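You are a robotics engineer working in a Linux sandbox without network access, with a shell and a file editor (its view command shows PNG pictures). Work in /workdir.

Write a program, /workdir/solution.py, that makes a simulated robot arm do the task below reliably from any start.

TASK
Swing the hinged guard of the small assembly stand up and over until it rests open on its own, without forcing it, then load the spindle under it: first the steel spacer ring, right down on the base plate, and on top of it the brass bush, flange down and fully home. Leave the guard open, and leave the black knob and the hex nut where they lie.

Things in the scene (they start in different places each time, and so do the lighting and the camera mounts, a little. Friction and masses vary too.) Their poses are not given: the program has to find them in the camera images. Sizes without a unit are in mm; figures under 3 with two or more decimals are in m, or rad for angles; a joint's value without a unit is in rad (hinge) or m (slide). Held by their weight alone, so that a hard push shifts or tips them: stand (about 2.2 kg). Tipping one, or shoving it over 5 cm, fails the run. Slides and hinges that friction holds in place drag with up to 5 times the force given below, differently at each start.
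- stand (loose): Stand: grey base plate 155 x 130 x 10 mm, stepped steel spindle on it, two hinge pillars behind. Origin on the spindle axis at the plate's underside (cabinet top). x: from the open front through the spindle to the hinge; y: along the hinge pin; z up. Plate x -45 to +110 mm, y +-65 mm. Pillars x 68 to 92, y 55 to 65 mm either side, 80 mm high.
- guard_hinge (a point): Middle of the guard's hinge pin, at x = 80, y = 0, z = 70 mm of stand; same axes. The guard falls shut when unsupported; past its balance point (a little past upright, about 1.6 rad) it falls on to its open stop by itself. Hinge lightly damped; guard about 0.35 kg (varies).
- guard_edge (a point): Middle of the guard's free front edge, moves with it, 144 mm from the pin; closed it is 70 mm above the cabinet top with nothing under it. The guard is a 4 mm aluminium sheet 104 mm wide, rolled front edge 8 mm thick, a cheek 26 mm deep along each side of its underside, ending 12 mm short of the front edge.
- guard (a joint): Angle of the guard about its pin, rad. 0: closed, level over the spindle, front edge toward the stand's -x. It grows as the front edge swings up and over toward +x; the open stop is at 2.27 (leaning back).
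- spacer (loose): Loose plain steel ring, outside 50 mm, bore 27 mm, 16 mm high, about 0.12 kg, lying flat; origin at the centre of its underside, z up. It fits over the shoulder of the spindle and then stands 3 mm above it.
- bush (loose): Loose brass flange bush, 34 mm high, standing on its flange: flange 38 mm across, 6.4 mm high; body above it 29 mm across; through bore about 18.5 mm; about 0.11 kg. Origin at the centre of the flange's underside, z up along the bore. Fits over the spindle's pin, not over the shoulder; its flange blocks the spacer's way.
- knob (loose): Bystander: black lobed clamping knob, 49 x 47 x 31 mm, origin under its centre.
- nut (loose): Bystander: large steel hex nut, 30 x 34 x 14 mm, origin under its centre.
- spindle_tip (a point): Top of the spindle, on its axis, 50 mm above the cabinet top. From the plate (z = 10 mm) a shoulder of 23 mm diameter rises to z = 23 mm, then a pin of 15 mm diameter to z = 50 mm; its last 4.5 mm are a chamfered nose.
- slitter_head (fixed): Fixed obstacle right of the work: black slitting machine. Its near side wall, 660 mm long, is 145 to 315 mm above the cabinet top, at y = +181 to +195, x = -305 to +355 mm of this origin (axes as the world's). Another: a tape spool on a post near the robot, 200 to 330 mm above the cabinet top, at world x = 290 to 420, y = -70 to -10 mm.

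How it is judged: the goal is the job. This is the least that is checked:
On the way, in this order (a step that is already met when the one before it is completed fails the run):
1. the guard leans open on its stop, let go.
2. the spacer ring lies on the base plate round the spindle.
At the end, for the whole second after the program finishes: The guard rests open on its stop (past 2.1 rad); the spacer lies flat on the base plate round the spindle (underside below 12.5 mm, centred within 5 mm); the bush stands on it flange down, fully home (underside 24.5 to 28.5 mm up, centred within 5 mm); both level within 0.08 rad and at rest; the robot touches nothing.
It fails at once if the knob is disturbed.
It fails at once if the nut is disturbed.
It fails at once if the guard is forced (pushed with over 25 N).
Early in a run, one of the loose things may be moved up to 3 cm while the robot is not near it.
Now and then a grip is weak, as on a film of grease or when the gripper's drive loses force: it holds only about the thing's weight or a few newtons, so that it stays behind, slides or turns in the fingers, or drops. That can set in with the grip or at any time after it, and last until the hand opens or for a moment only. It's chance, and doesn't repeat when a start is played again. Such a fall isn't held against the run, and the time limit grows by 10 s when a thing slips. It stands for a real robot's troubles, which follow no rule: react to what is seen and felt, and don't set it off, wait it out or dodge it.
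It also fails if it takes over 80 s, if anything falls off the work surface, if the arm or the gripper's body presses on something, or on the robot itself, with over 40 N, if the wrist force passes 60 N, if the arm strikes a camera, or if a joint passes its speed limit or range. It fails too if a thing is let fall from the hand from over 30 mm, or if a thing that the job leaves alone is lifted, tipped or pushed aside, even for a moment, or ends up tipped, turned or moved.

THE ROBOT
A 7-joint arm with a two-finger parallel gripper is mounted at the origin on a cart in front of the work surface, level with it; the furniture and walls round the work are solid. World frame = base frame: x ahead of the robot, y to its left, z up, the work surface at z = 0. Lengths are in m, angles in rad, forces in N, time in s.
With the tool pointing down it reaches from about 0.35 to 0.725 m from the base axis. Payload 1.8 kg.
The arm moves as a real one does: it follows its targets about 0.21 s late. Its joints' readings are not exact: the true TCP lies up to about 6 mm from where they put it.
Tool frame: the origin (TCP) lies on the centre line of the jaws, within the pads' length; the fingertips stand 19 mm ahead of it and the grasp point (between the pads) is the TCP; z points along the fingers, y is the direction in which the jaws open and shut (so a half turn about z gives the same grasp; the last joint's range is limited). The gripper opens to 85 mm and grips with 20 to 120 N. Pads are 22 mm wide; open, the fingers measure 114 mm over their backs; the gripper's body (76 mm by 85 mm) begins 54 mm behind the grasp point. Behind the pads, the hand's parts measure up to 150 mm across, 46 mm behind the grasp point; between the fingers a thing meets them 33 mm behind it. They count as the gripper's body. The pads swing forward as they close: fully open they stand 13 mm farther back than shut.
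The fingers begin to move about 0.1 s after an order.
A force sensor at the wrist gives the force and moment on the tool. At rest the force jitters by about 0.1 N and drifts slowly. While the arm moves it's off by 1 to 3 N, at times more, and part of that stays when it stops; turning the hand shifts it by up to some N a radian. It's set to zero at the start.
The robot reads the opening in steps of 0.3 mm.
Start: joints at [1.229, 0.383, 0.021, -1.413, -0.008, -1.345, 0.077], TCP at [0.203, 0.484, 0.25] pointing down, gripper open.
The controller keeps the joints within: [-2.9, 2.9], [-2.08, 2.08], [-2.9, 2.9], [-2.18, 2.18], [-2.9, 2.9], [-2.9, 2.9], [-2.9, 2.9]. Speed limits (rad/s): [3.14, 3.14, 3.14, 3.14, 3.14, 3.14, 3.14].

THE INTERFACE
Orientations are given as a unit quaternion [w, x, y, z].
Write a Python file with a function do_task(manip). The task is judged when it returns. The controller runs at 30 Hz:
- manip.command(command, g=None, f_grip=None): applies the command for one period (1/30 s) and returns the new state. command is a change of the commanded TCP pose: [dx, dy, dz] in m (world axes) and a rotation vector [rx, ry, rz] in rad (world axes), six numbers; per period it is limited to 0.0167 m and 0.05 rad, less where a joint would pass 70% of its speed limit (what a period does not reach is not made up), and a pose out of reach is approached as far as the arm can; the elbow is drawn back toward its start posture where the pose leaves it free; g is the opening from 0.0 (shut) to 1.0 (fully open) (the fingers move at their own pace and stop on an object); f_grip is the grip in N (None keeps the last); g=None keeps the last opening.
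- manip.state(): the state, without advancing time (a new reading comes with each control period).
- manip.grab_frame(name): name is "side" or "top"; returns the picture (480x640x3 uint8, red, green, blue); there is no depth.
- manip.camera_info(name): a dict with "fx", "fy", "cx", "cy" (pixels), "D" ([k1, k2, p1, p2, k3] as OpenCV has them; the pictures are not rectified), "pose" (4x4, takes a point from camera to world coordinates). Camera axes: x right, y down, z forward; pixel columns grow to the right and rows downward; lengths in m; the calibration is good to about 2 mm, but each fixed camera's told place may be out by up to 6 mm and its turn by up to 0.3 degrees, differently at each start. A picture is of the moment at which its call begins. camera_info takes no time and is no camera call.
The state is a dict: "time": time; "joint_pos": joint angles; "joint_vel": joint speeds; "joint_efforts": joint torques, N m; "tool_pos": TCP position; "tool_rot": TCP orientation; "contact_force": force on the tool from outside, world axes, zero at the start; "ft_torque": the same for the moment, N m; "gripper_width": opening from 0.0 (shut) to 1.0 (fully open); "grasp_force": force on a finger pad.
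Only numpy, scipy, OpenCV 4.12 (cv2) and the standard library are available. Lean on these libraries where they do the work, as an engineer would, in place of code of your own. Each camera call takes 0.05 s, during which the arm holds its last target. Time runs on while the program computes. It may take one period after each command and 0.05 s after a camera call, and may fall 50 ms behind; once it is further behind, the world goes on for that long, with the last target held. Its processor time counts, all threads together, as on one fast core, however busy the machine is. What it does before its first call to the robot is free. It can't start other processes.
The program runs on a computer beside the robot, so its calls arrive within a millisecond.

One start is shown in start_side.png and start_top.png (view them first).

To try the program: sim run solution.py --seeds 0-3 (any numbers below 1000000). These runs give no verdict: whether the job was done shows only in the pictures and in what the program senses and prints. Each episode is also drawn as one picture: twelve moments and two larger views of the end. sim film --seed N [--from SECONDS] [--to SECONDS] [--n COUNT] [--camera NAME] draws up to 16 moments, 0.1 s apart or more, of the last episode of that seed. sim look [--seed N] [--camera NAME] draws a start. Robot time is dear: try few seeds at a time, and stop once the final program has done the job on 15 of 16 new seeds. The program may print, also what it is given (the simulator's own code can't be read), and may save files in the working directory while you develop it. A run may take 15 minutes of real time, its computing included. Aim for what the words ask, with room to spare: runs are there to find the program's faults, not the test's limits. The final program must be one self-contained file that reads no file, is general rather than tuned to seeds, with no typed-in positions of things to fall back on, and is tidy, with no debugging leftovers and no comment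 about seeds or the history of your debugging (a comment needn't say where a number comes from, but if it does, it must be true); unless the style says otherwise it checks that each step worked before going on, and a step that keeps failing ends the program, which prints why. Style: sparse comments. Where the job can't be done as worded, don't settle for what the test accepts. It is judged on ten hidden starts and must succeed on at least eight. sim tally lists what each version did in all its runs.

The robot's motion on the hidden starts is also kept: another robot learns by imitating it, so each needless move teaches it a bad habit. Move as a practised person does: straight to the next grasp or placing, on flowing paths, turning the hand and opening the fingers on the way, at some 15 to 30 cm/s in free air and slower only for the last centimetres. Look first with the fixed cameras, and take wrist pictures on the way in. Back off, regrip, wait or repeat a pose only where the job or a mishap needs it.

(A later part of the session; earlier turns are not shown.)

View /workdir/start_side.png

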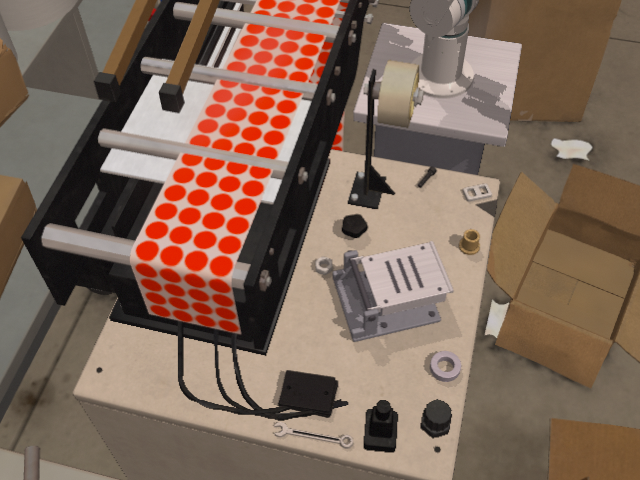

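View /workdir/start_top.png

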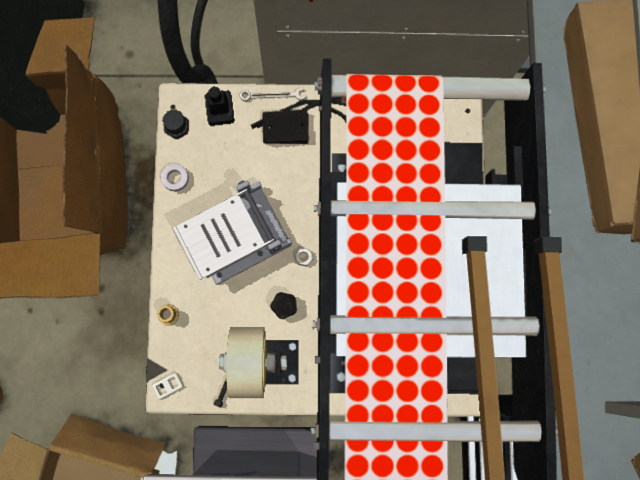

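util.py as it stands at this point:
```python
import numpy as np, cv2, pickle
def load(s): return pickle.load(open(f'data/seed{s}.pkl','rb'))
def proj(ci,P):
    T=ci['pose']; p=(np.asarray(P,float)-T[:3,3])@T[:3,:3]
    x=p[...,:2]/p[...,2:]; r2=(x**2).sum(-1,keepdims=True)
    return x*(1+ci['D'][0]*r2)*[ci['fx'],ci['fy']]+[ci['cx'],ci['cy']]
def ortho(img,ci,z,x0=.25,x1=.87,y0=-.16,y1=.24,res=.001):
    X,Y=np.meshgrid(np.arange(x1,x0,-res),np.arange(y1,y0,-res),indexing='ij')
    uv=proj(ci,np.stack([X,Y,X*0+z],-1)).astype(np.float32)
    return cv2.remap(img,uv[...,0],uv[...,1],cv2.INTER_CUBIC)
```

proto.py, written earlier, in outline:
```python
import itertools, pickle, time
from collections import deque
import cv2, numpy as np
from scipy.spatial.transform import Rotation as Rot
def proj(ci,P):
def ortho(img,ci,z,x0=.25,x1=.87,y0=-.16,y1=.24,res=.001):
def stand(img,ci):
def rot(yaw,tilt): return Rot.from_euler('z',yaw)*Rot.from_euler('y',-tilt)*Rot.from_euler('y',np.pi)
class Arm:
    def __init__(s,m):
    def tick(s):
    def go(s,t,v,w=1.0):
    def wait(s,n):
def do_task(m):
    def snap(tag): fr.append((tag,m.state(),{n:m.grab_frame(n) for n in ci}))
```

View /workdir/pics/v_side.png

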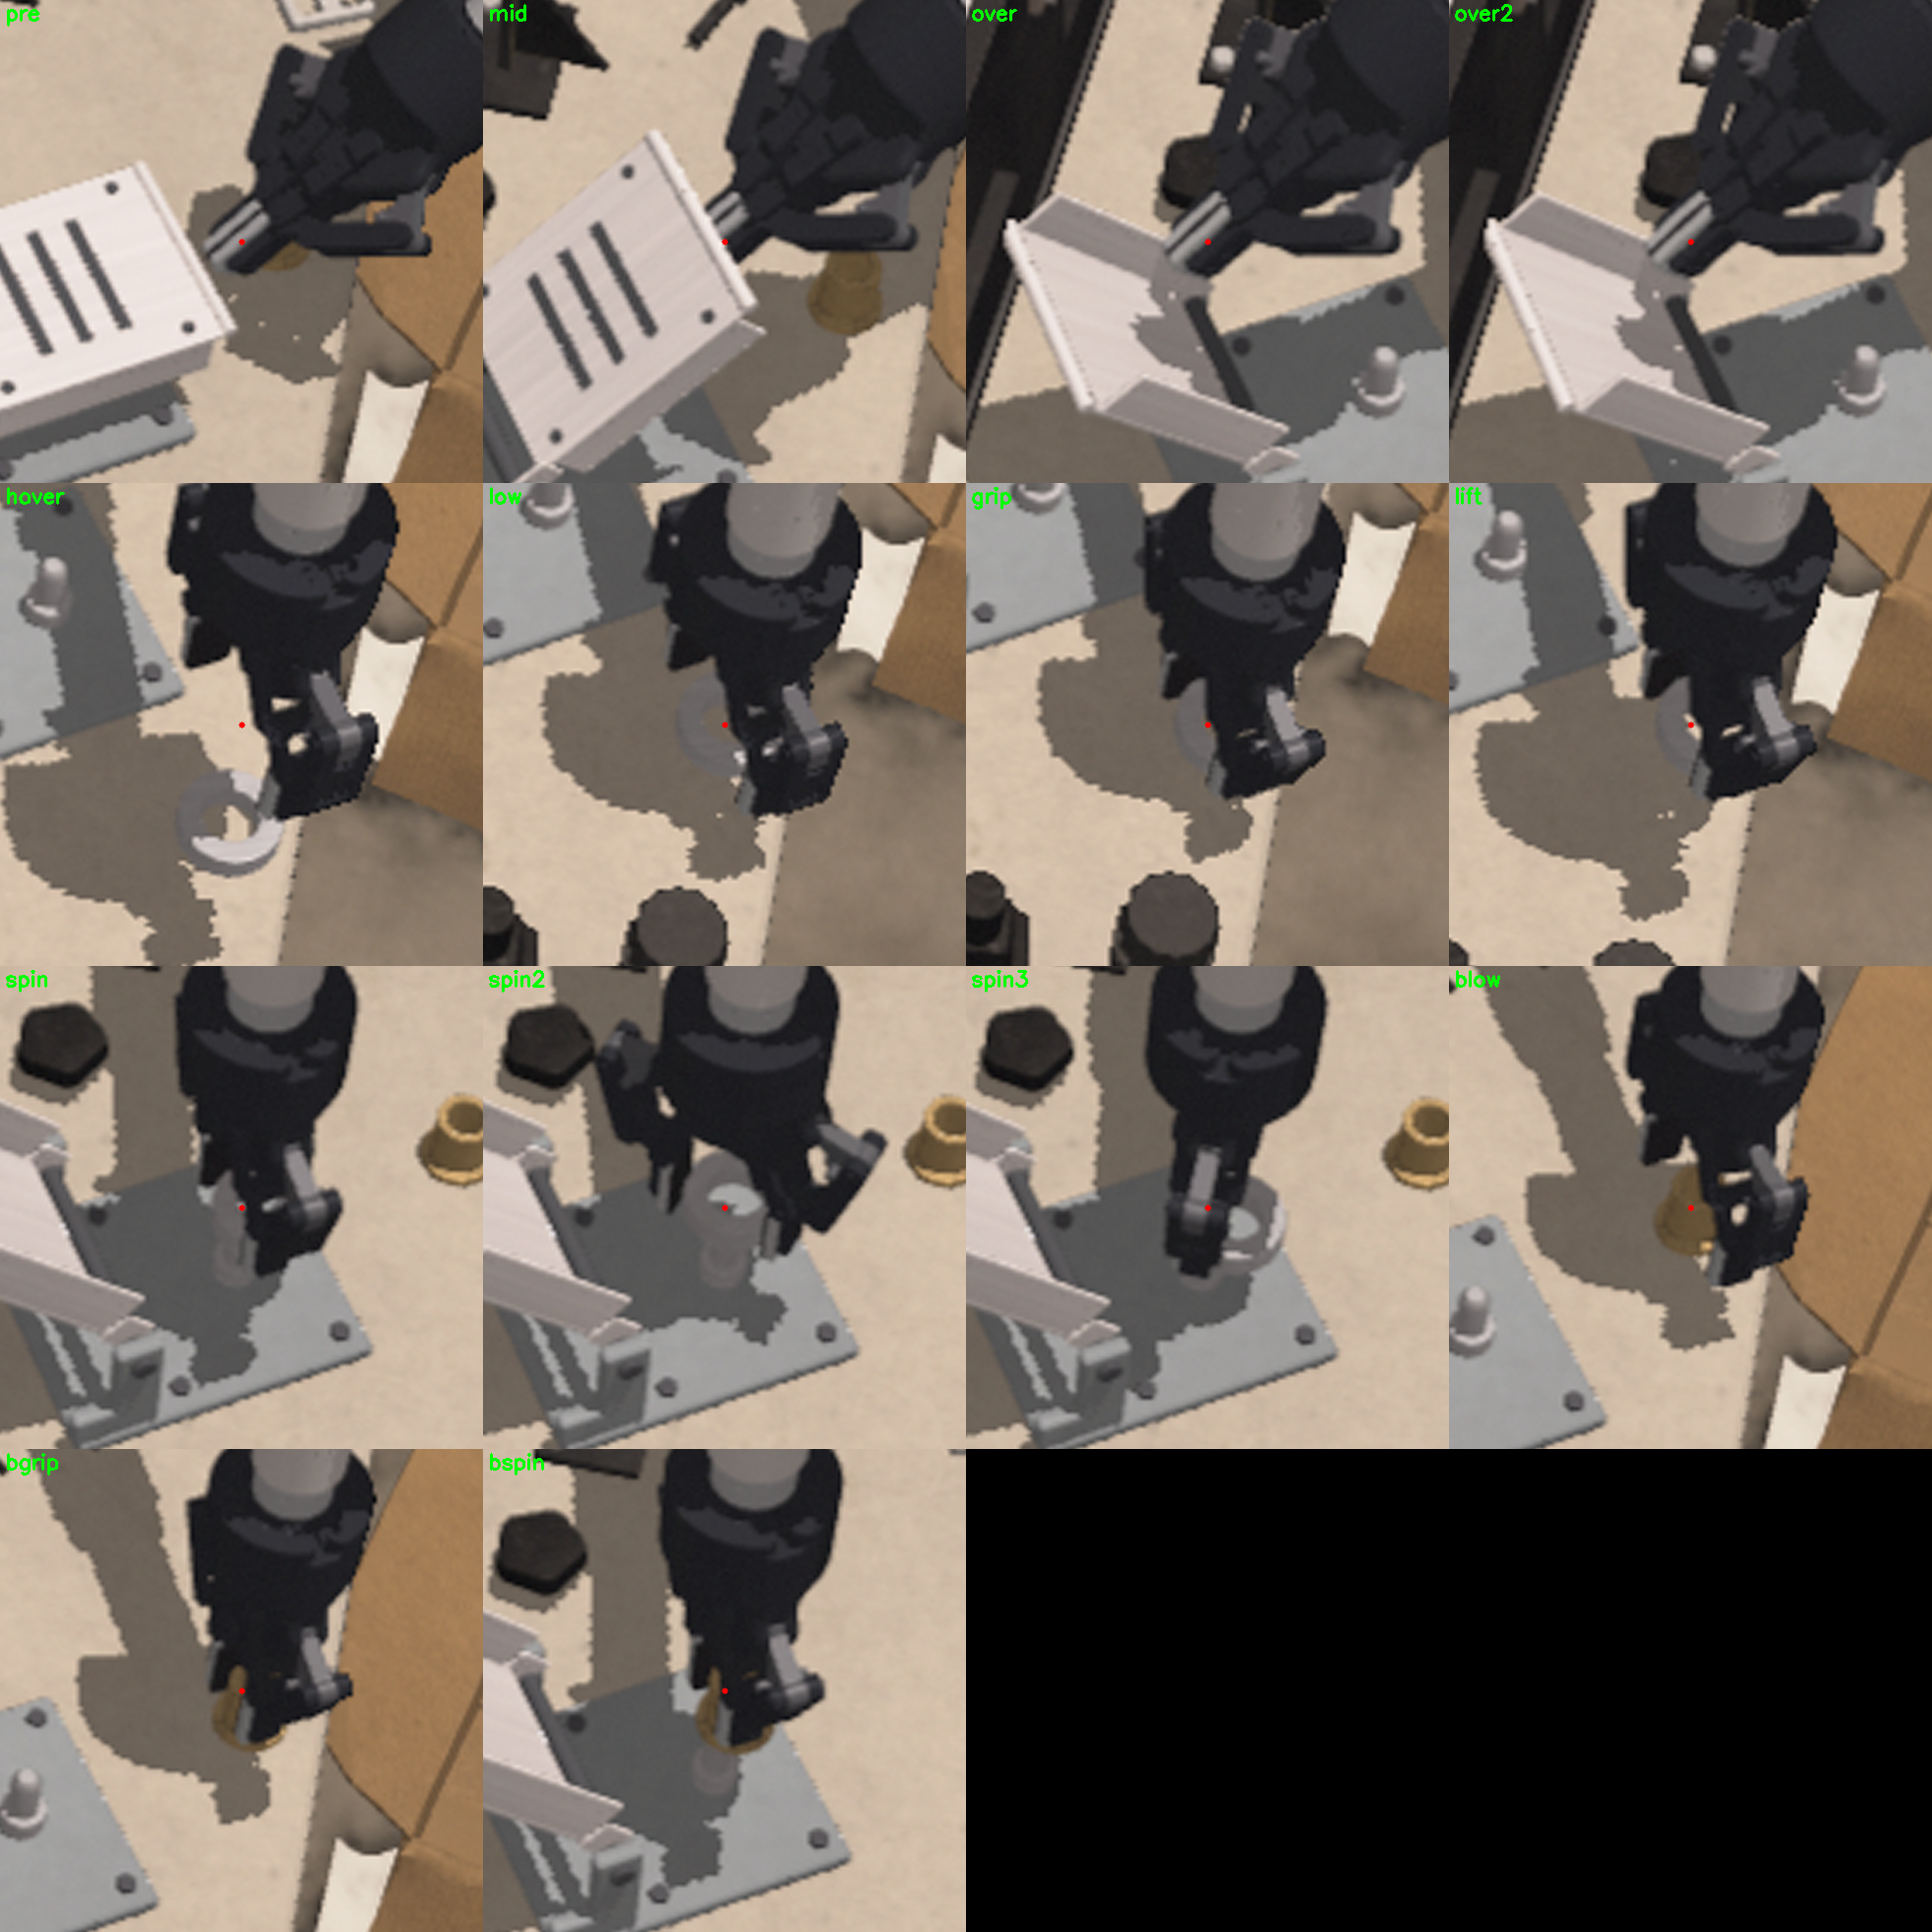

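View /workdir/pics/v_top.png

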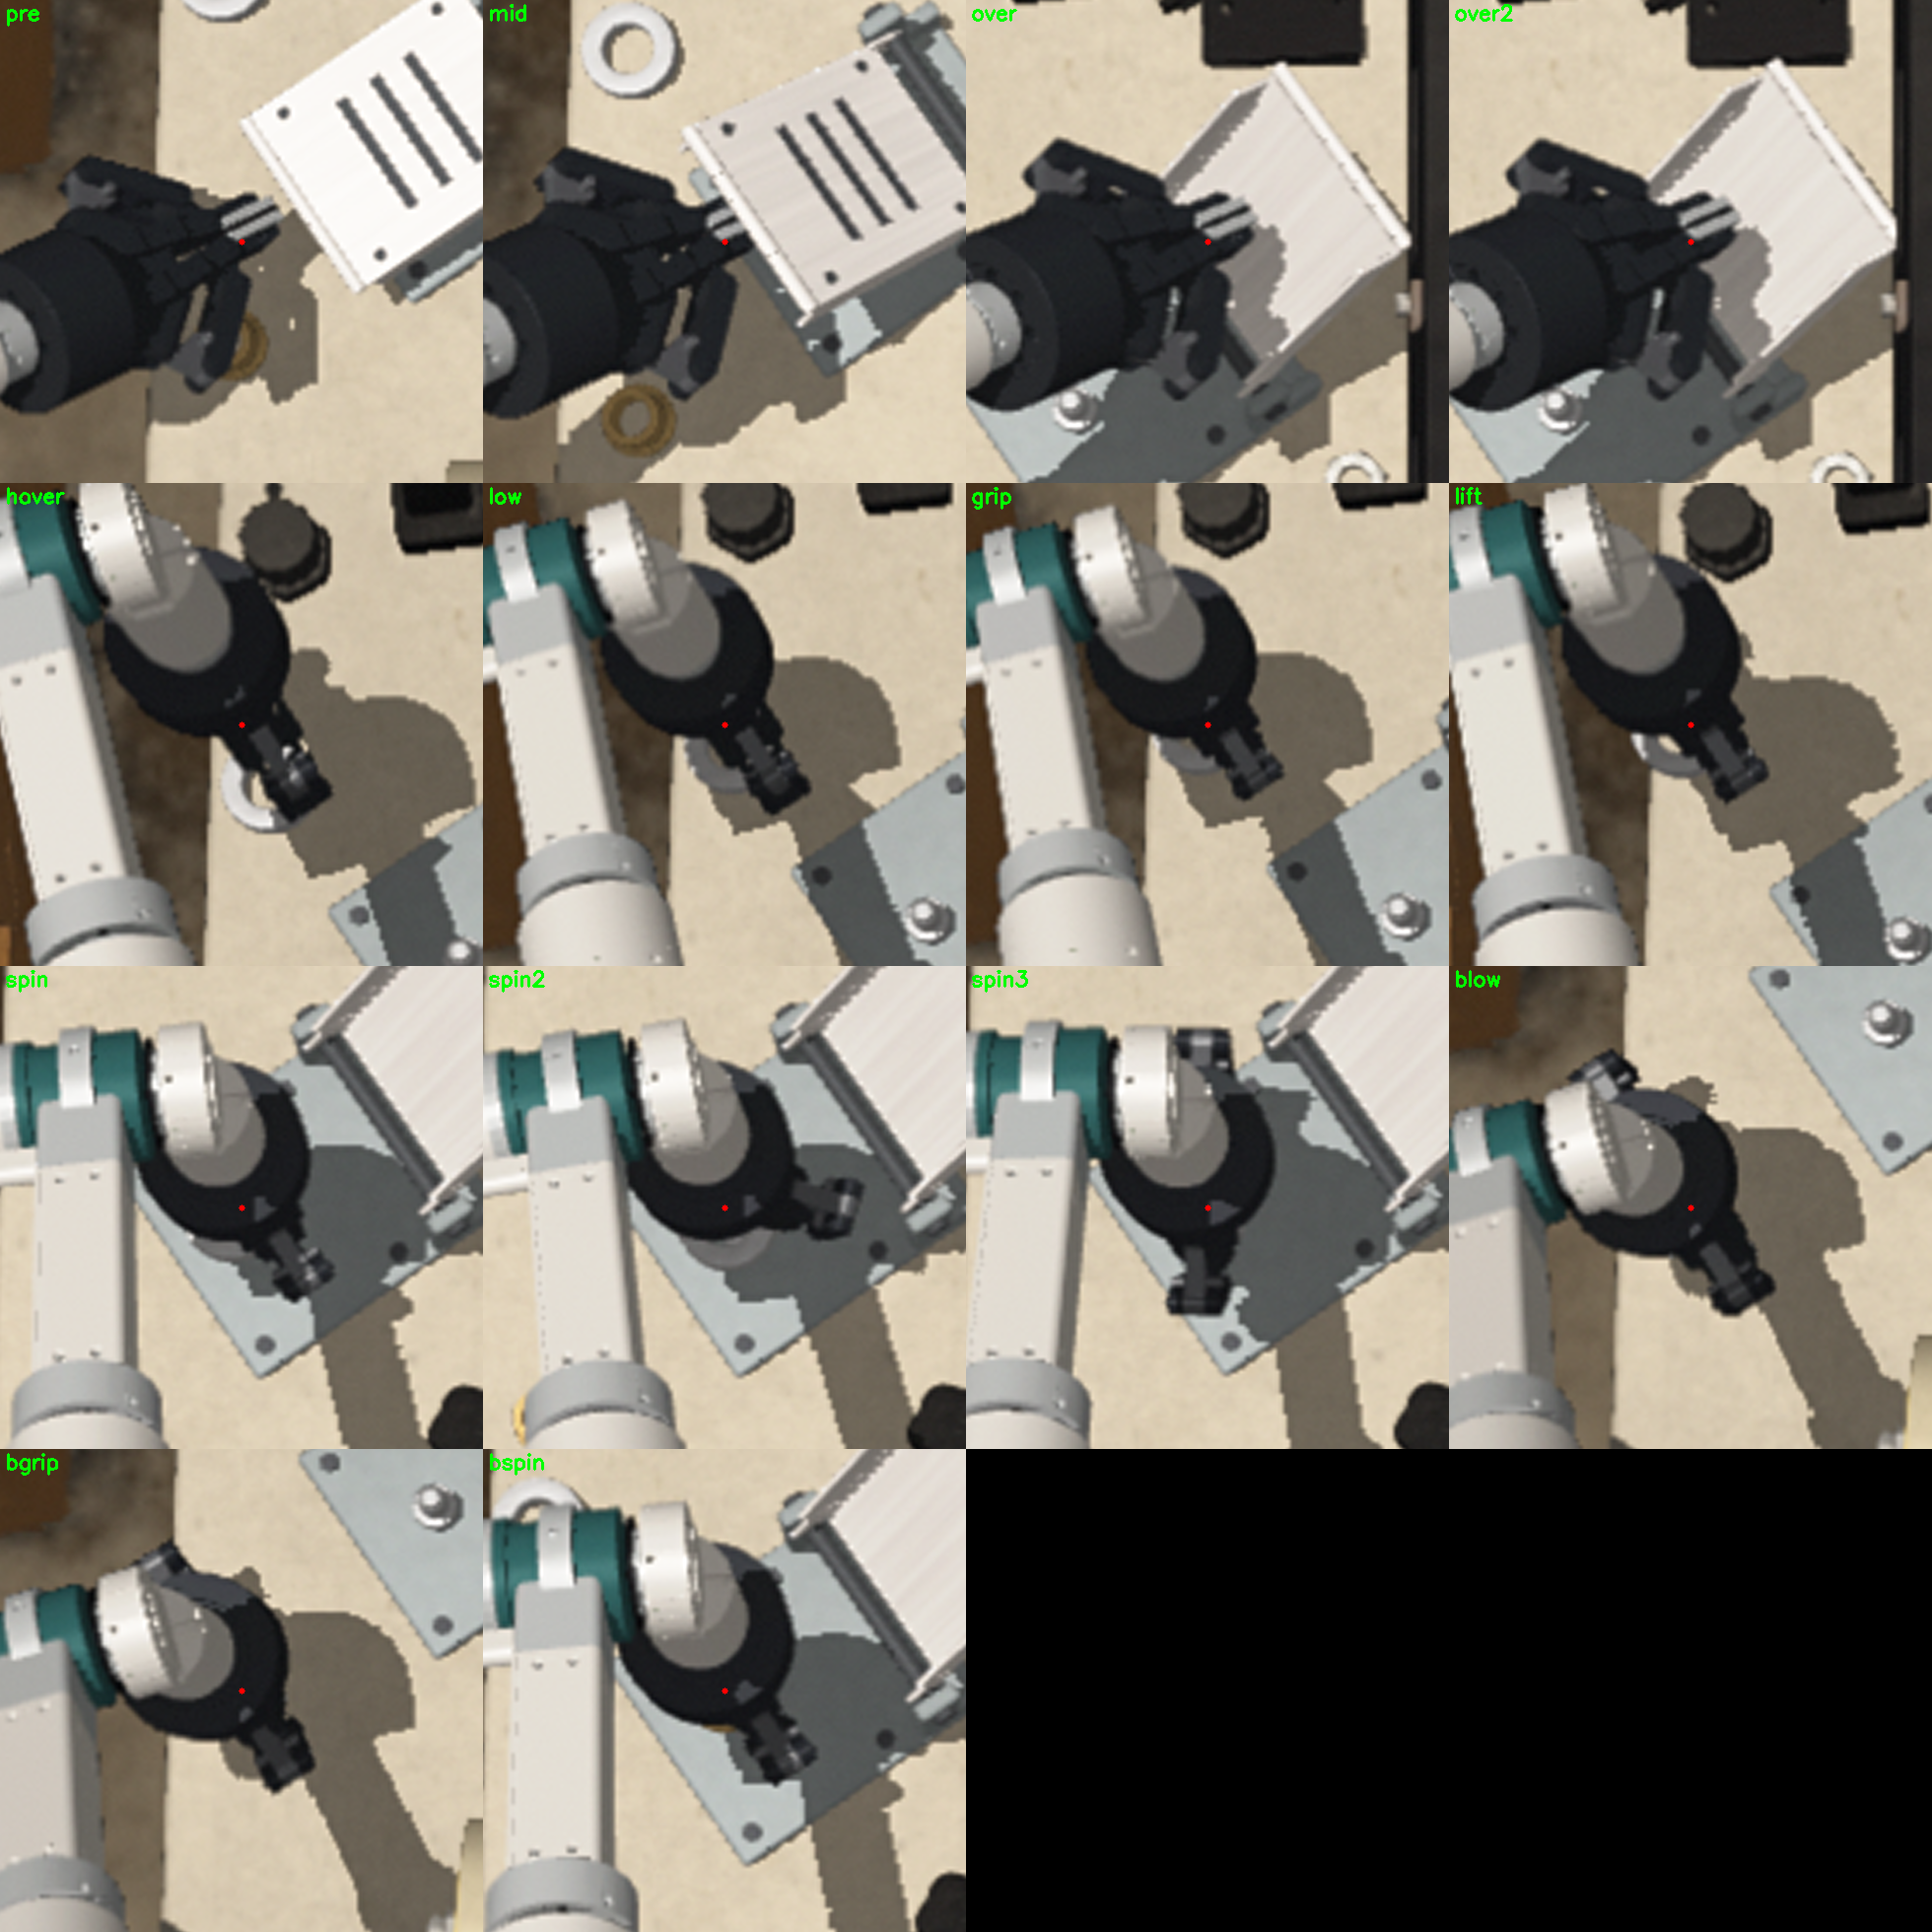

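```bash
cd /workdir; cat > m2.py <<'E'
from util import *
from scipy.spatial.transform import Rotation as Rot
import proto
ci,fr,log,S=pickle.load(open('data/p0.pkl','rb'))
F={t:(s,i) for t,s,i in fr}; T=[]
for n in ci:
  for t in('pre','over2'):
    st,im=F[t]; R=Rot.from_quat(st['tool_rot'],scalar_first=True).as_matrix()
    Z,Y=np.meshgrid(np.arange(-50,50,.2),np.arange(50,-50,-.2))
    sg=np.sign(R[2,0]); P=st['tool_pos']+np.dstack([Z*0+11*sg,Y,Z])/1000@R.T
    uv=proj(ci[n],P).astype('f'); T.append(cv2.remap(im[n],uv[...,0],uv[...,1],cv2.INTER_CUBIC))
U=[]
for n in ci:
    s=proto.stand(F['start'][1][n],ci[n]); c,sn=np.cos(s[2]),np.sin(s[2])
    X,Y=np.meshgrid(np.arange(-70,130,.2),np.arange(100,-100,-.2))
    P=np.dstack([s[0]+(c*X-sn*Y)/1e3,s[1]+(sn*X+c*Y)/1e3,X*0+.010]); uv=proj(ci[n],P).astype('f')
    U.append(cv2.remap(F['hover' if n=='top' else 'blow'][1][n],uv[...,0],uv[...,1],cv2.INTER_CUBIC)); cv2.circle(U[-1],(350,500),3,(255,0,0),-1)
cv2.imwrite('pics/z.png',np.vstack([np.hstack(T),np.hstack(U)])[...,::-1])
np.set_printoptions(precision=2,suppress=True,linewidth=200)
for l in log:
    if 8.75<l['time']<10.8: print('%.2f'%l['time'],l['cmd'][:3]*1e3,l['tool_pos']*1e3-[4.6,-2.1,.2],l['contact_force'],l['ft_torque']*100)
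E
python3 m2.py
```

View /workdir/pics/z.png

```text
8.77 [672.   127.   118.37] [671.73 128.38 120.47] [-1.86 -0.72 -0.26] [-2.32  9.54  0.37]
8.80 [672.   127.   116.37] [671.7  128.83 120.44] [-2.05 -0.66 -0.12] [-2.28  8.93 -0.54]
8.83 [672.   127.   113.37] [671.53 129.23 120.25] [-2.44 -0.44 -0.24] [-1.22  8.61 -0.66]
8.87 [672.   127.   109.46] [671.34 129.43 119.93] [-2.72 -0.51 -0.27] [-1.79  9.63 -0.86]
8.90 [672.  127.  104.9] [671.17 129.33 119.44] [-2.51 -0.98 -0.03] [-1.78  8.33 -0.47]
8.93 [672. 127. 100.] [671.05 129.3  118.72] [-4.32 -0.92  0.91] [-4.63 17.54 -0.03]
8.97 [672. 127.  95.] [672.   129.64 117.47] [-3.05 -0.91  1.72] [ 4.34 10.52  0.46]
9.00 [672. 127.  90.] [673.39 128.75 115.38] [-2.41 -1.36  1.62] [-1.99  9.03  0.01]
9.03 [672. 127.  85.] [674.41 127.75 112.35] [-2.06 -1.98  2.54] [-5.87  6.63 -0.5 ]
9.07 [672. 127.  80.] [674.7  127.45 108.47] [-2.56 -1.29  0.65] [-2.05  5.1  -0.45]
9.10 [672. 127.  75.] [674.26 127.06 104.04] [-3.16 -0.79  0.11] [-0.78  9.2  -0.77]
9.13 [672. 127.  70.] [673.72 126.15  99.33] [-1.91 -1.19  0.81] [-1.77  9.41  0.16]
9.17 [672. 127.  65.] [673.17 125.17  94.6 ] [-1.93 -1.21 -0.26] [-3.77  7.92  0.35]
9.20 [672. 127.  60.] [672.47 124.56  89.73] [-2.15 -1.71 -0.52] [-2.59  9.15 -0.6 ]
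9.23 [672. 127.  55.] [672.26 124.15  84.79] [-2.93 -0.39 -0.55] [-2.02 11.36  0.29]
9.27 [672. 127.  50.] [672.5  123.71  79.85] [-1.31 -0.9  -0.16] [-1.82  9.64 -0.67]
9.30 [672.  127.   45.1] [672.67 123.11  74.97] [-2.56 -1.89 -0.67] [-7.41  7.76 -0.65]
9.33 [672.   127.    40.54] [672.6  123.62  69.98] [-1.47 -1.29 -0.57] [-4.39  7.78  0.14]
9.37 [672.   127.    36.63] [672.32 124.62  64.95] [-2.55 -0.61  0.06] [-1.48  9.91 -0.29]
9.40 [672.   127.    33.63] [672.17 125.47  59.93] [-3.62 -0.8   1.16] [-1.47 10.03 -0.44]
9.43 [672.   127.    31.63] [672.   126.12  55.05] [-2.28  0.08  0.84] [-1.84  9.65 -0.17]
9.47 [672.   127.    30.54] [671.84 126.71  50.44] [-2.2  -1.46  0.09] [-2.56  8.41  0.05]
9.50 [672.  127.   30.1] [671.64 127.34  46.16] [-3.09 -0.55 -0.15] [-1.68  9.   -0.17]
9.53 [672. 127.  30.] [671.43 127.92  42.4 ] [-1.97 -0.58 -1.05] [-1.51  9.31  0.07]
9.57 [672. 127.  30.] [671.32 128.32  39.34] [-1.99 -1.02 -0.4 ] [-2.17  9.9   0.22]
9.60 [672. 127.  30.] [671.22 128.7   36.87] [-1.38 -1.31  0.65] [-2.06  9.06 -0.06]
9.63 [672. 127.  30.] [671.19 129.08  35.08] [-1.55 -1.02 -0.2 ] [-1.72 10.29  0.28]
9.67 [672. 127.  30.] [671.22 129.39  33.81] [-2.4  -1.23  0.21] [-3.14  9.35 -0.42]
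9.70 [672. 127.  30.] [671.28 129.64  32.91] [-2.28 -0.73 -0.29] [-2.38  9.02 -0.82]
9.73 [672. 127.  30.] [671.31 129.9   32.26] [-2.38 -0.79 -0.29] [-3.08  9.22 -0.2 ]
9.77 [672. 127.  30.] [671.29 130.16  31.79] [-2.66 -0.12  0.02] [0.05 9.7  0.23]
9.80 [672. 127.  30.] [671.38 129.9   31.4 ] [-2.57 -0.28 -0.06] [-0.85 10.2  -0.29]
9.83 [672. 127.  30.] [671.61 129.12  31.2 ] [-2.3  -0.66  0.18] [-3.03  8.49 -0.41]
9.87 [672. 127.  30.] [671.79 128.49  31.09] [-2.54 -0.89 -0.14] [-3.14  9.08  0.41]
10.00 [672.   127.    29.97] [671.99 127.01  30.62] [-2.4  -0.63 -0.14] [-3.39  9.93 -0.16]
10.03 [672.   127.    29.83] [671.97 126.76  30.56] [-2.38 -0.32 -0.41] [-2.54  9.79 -0.73]
10.07 [672.   127.    29.49] [672.   126.55  30.49] [-2.47 -0.59 -0.11] [-2.49  9.48 -0.48]
10.10 [672.   127.    28.87] [671.99 126.33  30.38] [-2.34 -0.7   0.12] [-1.59  9.12  0.18]
10.13 [672.   127.    27.94] [672.01 126.17  30.31] [-2.15 -0.6  -0.27] [-1.85  8.64 -0.46]
10.17 [672.   127.    26.72] [672.05 126.06  30.14] [-2.67 -0.28  0.13] [-2.42  9.55  0.2 ]
10.20 [672.  127.   25.3] [672.13 125.93  29.94] [-2.53 -0.52 -0.02] [-2.43  9.65 -0.68]
10.23 [672.   127.    23.78] [672.25 125.94  29.6 ] [-2.87 -0.42  0.16] [-2.38  8.92 -0.02]
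10.27 [672.   127.    22.22] [672.38 125.93  29.09] [-2.77 -0.67 -0.01] [-2.32  9.17 -0.01]
10.30 [672.  127.   20.7] [672.44 125.9   28.31] [-2.24 -1.07  0.56] [-2.72  8.55  0.58]
10.33 [672.   127.    19.28] [672.37 125.94  27.32] [-2.03 -0.88 -0.21] [-2.1   9.21 -0.32]
10.37 [672.   127.    18.06] [672.22 126.1   26.08] [-2.45 -1.24 -0.24] [-2.81  9.41  0.44]
10.40 [672.   127.    17.13] [672.17 126.22  24.81] [-2.79 -0.28  0.2 ] [-1.44  9.27 -0.16]
10.43 [672.   127.    16.51] [672.07 126.39  23.46] [-2.06 -0.56  0.03] [-2.78  9.09  0.17]
10.47 [672.   127.    16.17] [671.98 126.53  22.14] [-1.84 -0.15 -0.07] [-1.67  9.17  0.03]
10.50 [672.   127.    16.03] [671.89 126.74  20.91] [-2.25 -0.78  0.48] [-2.   10.1  -0.34]
10.53 [672. 127.  16.] [671.82 126.9   19.79] [-2.15 -0.82  0.11] [-1.86  9.66 -0.27]
10.57 [672. 127.  16.] [671.75 127.03  18.85] [-2.5  -1.03 -0.07] [-2.76 10.17 -0.79]
10.60 [672. 127.  16.] [671.75 127.09  18.15] [-1.99 -0.83  0.13] [-1.86  9.37 -0.42]
10.63 [672. 127.  16.] [671.76 127.14  17.62] [-2.01 -1.22  0.12] [-1.7   9.31 -0.44]
10.67 [672. 127.  16.] [671.76 127.16  17.19] [-1.98 -0.93  0.37] [-2.1   9.04  0.22]
10.70 [672. 127.  16.] [671.83 127.17  16.98] [-1.92 -0.82  0.25] [-3.16  8.88  0.4 ]
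10.73 [672. 127.  16.] [671.85 127.24  16.78] [-2.29 -0.89 -0.12] [-2.44  9.54 -0.57]
10.77 [672. 127.  16.] [671.86 127.24  16.68] [-2.59 -0.7   0.31] [-2.11  9.6  -0.08]
```

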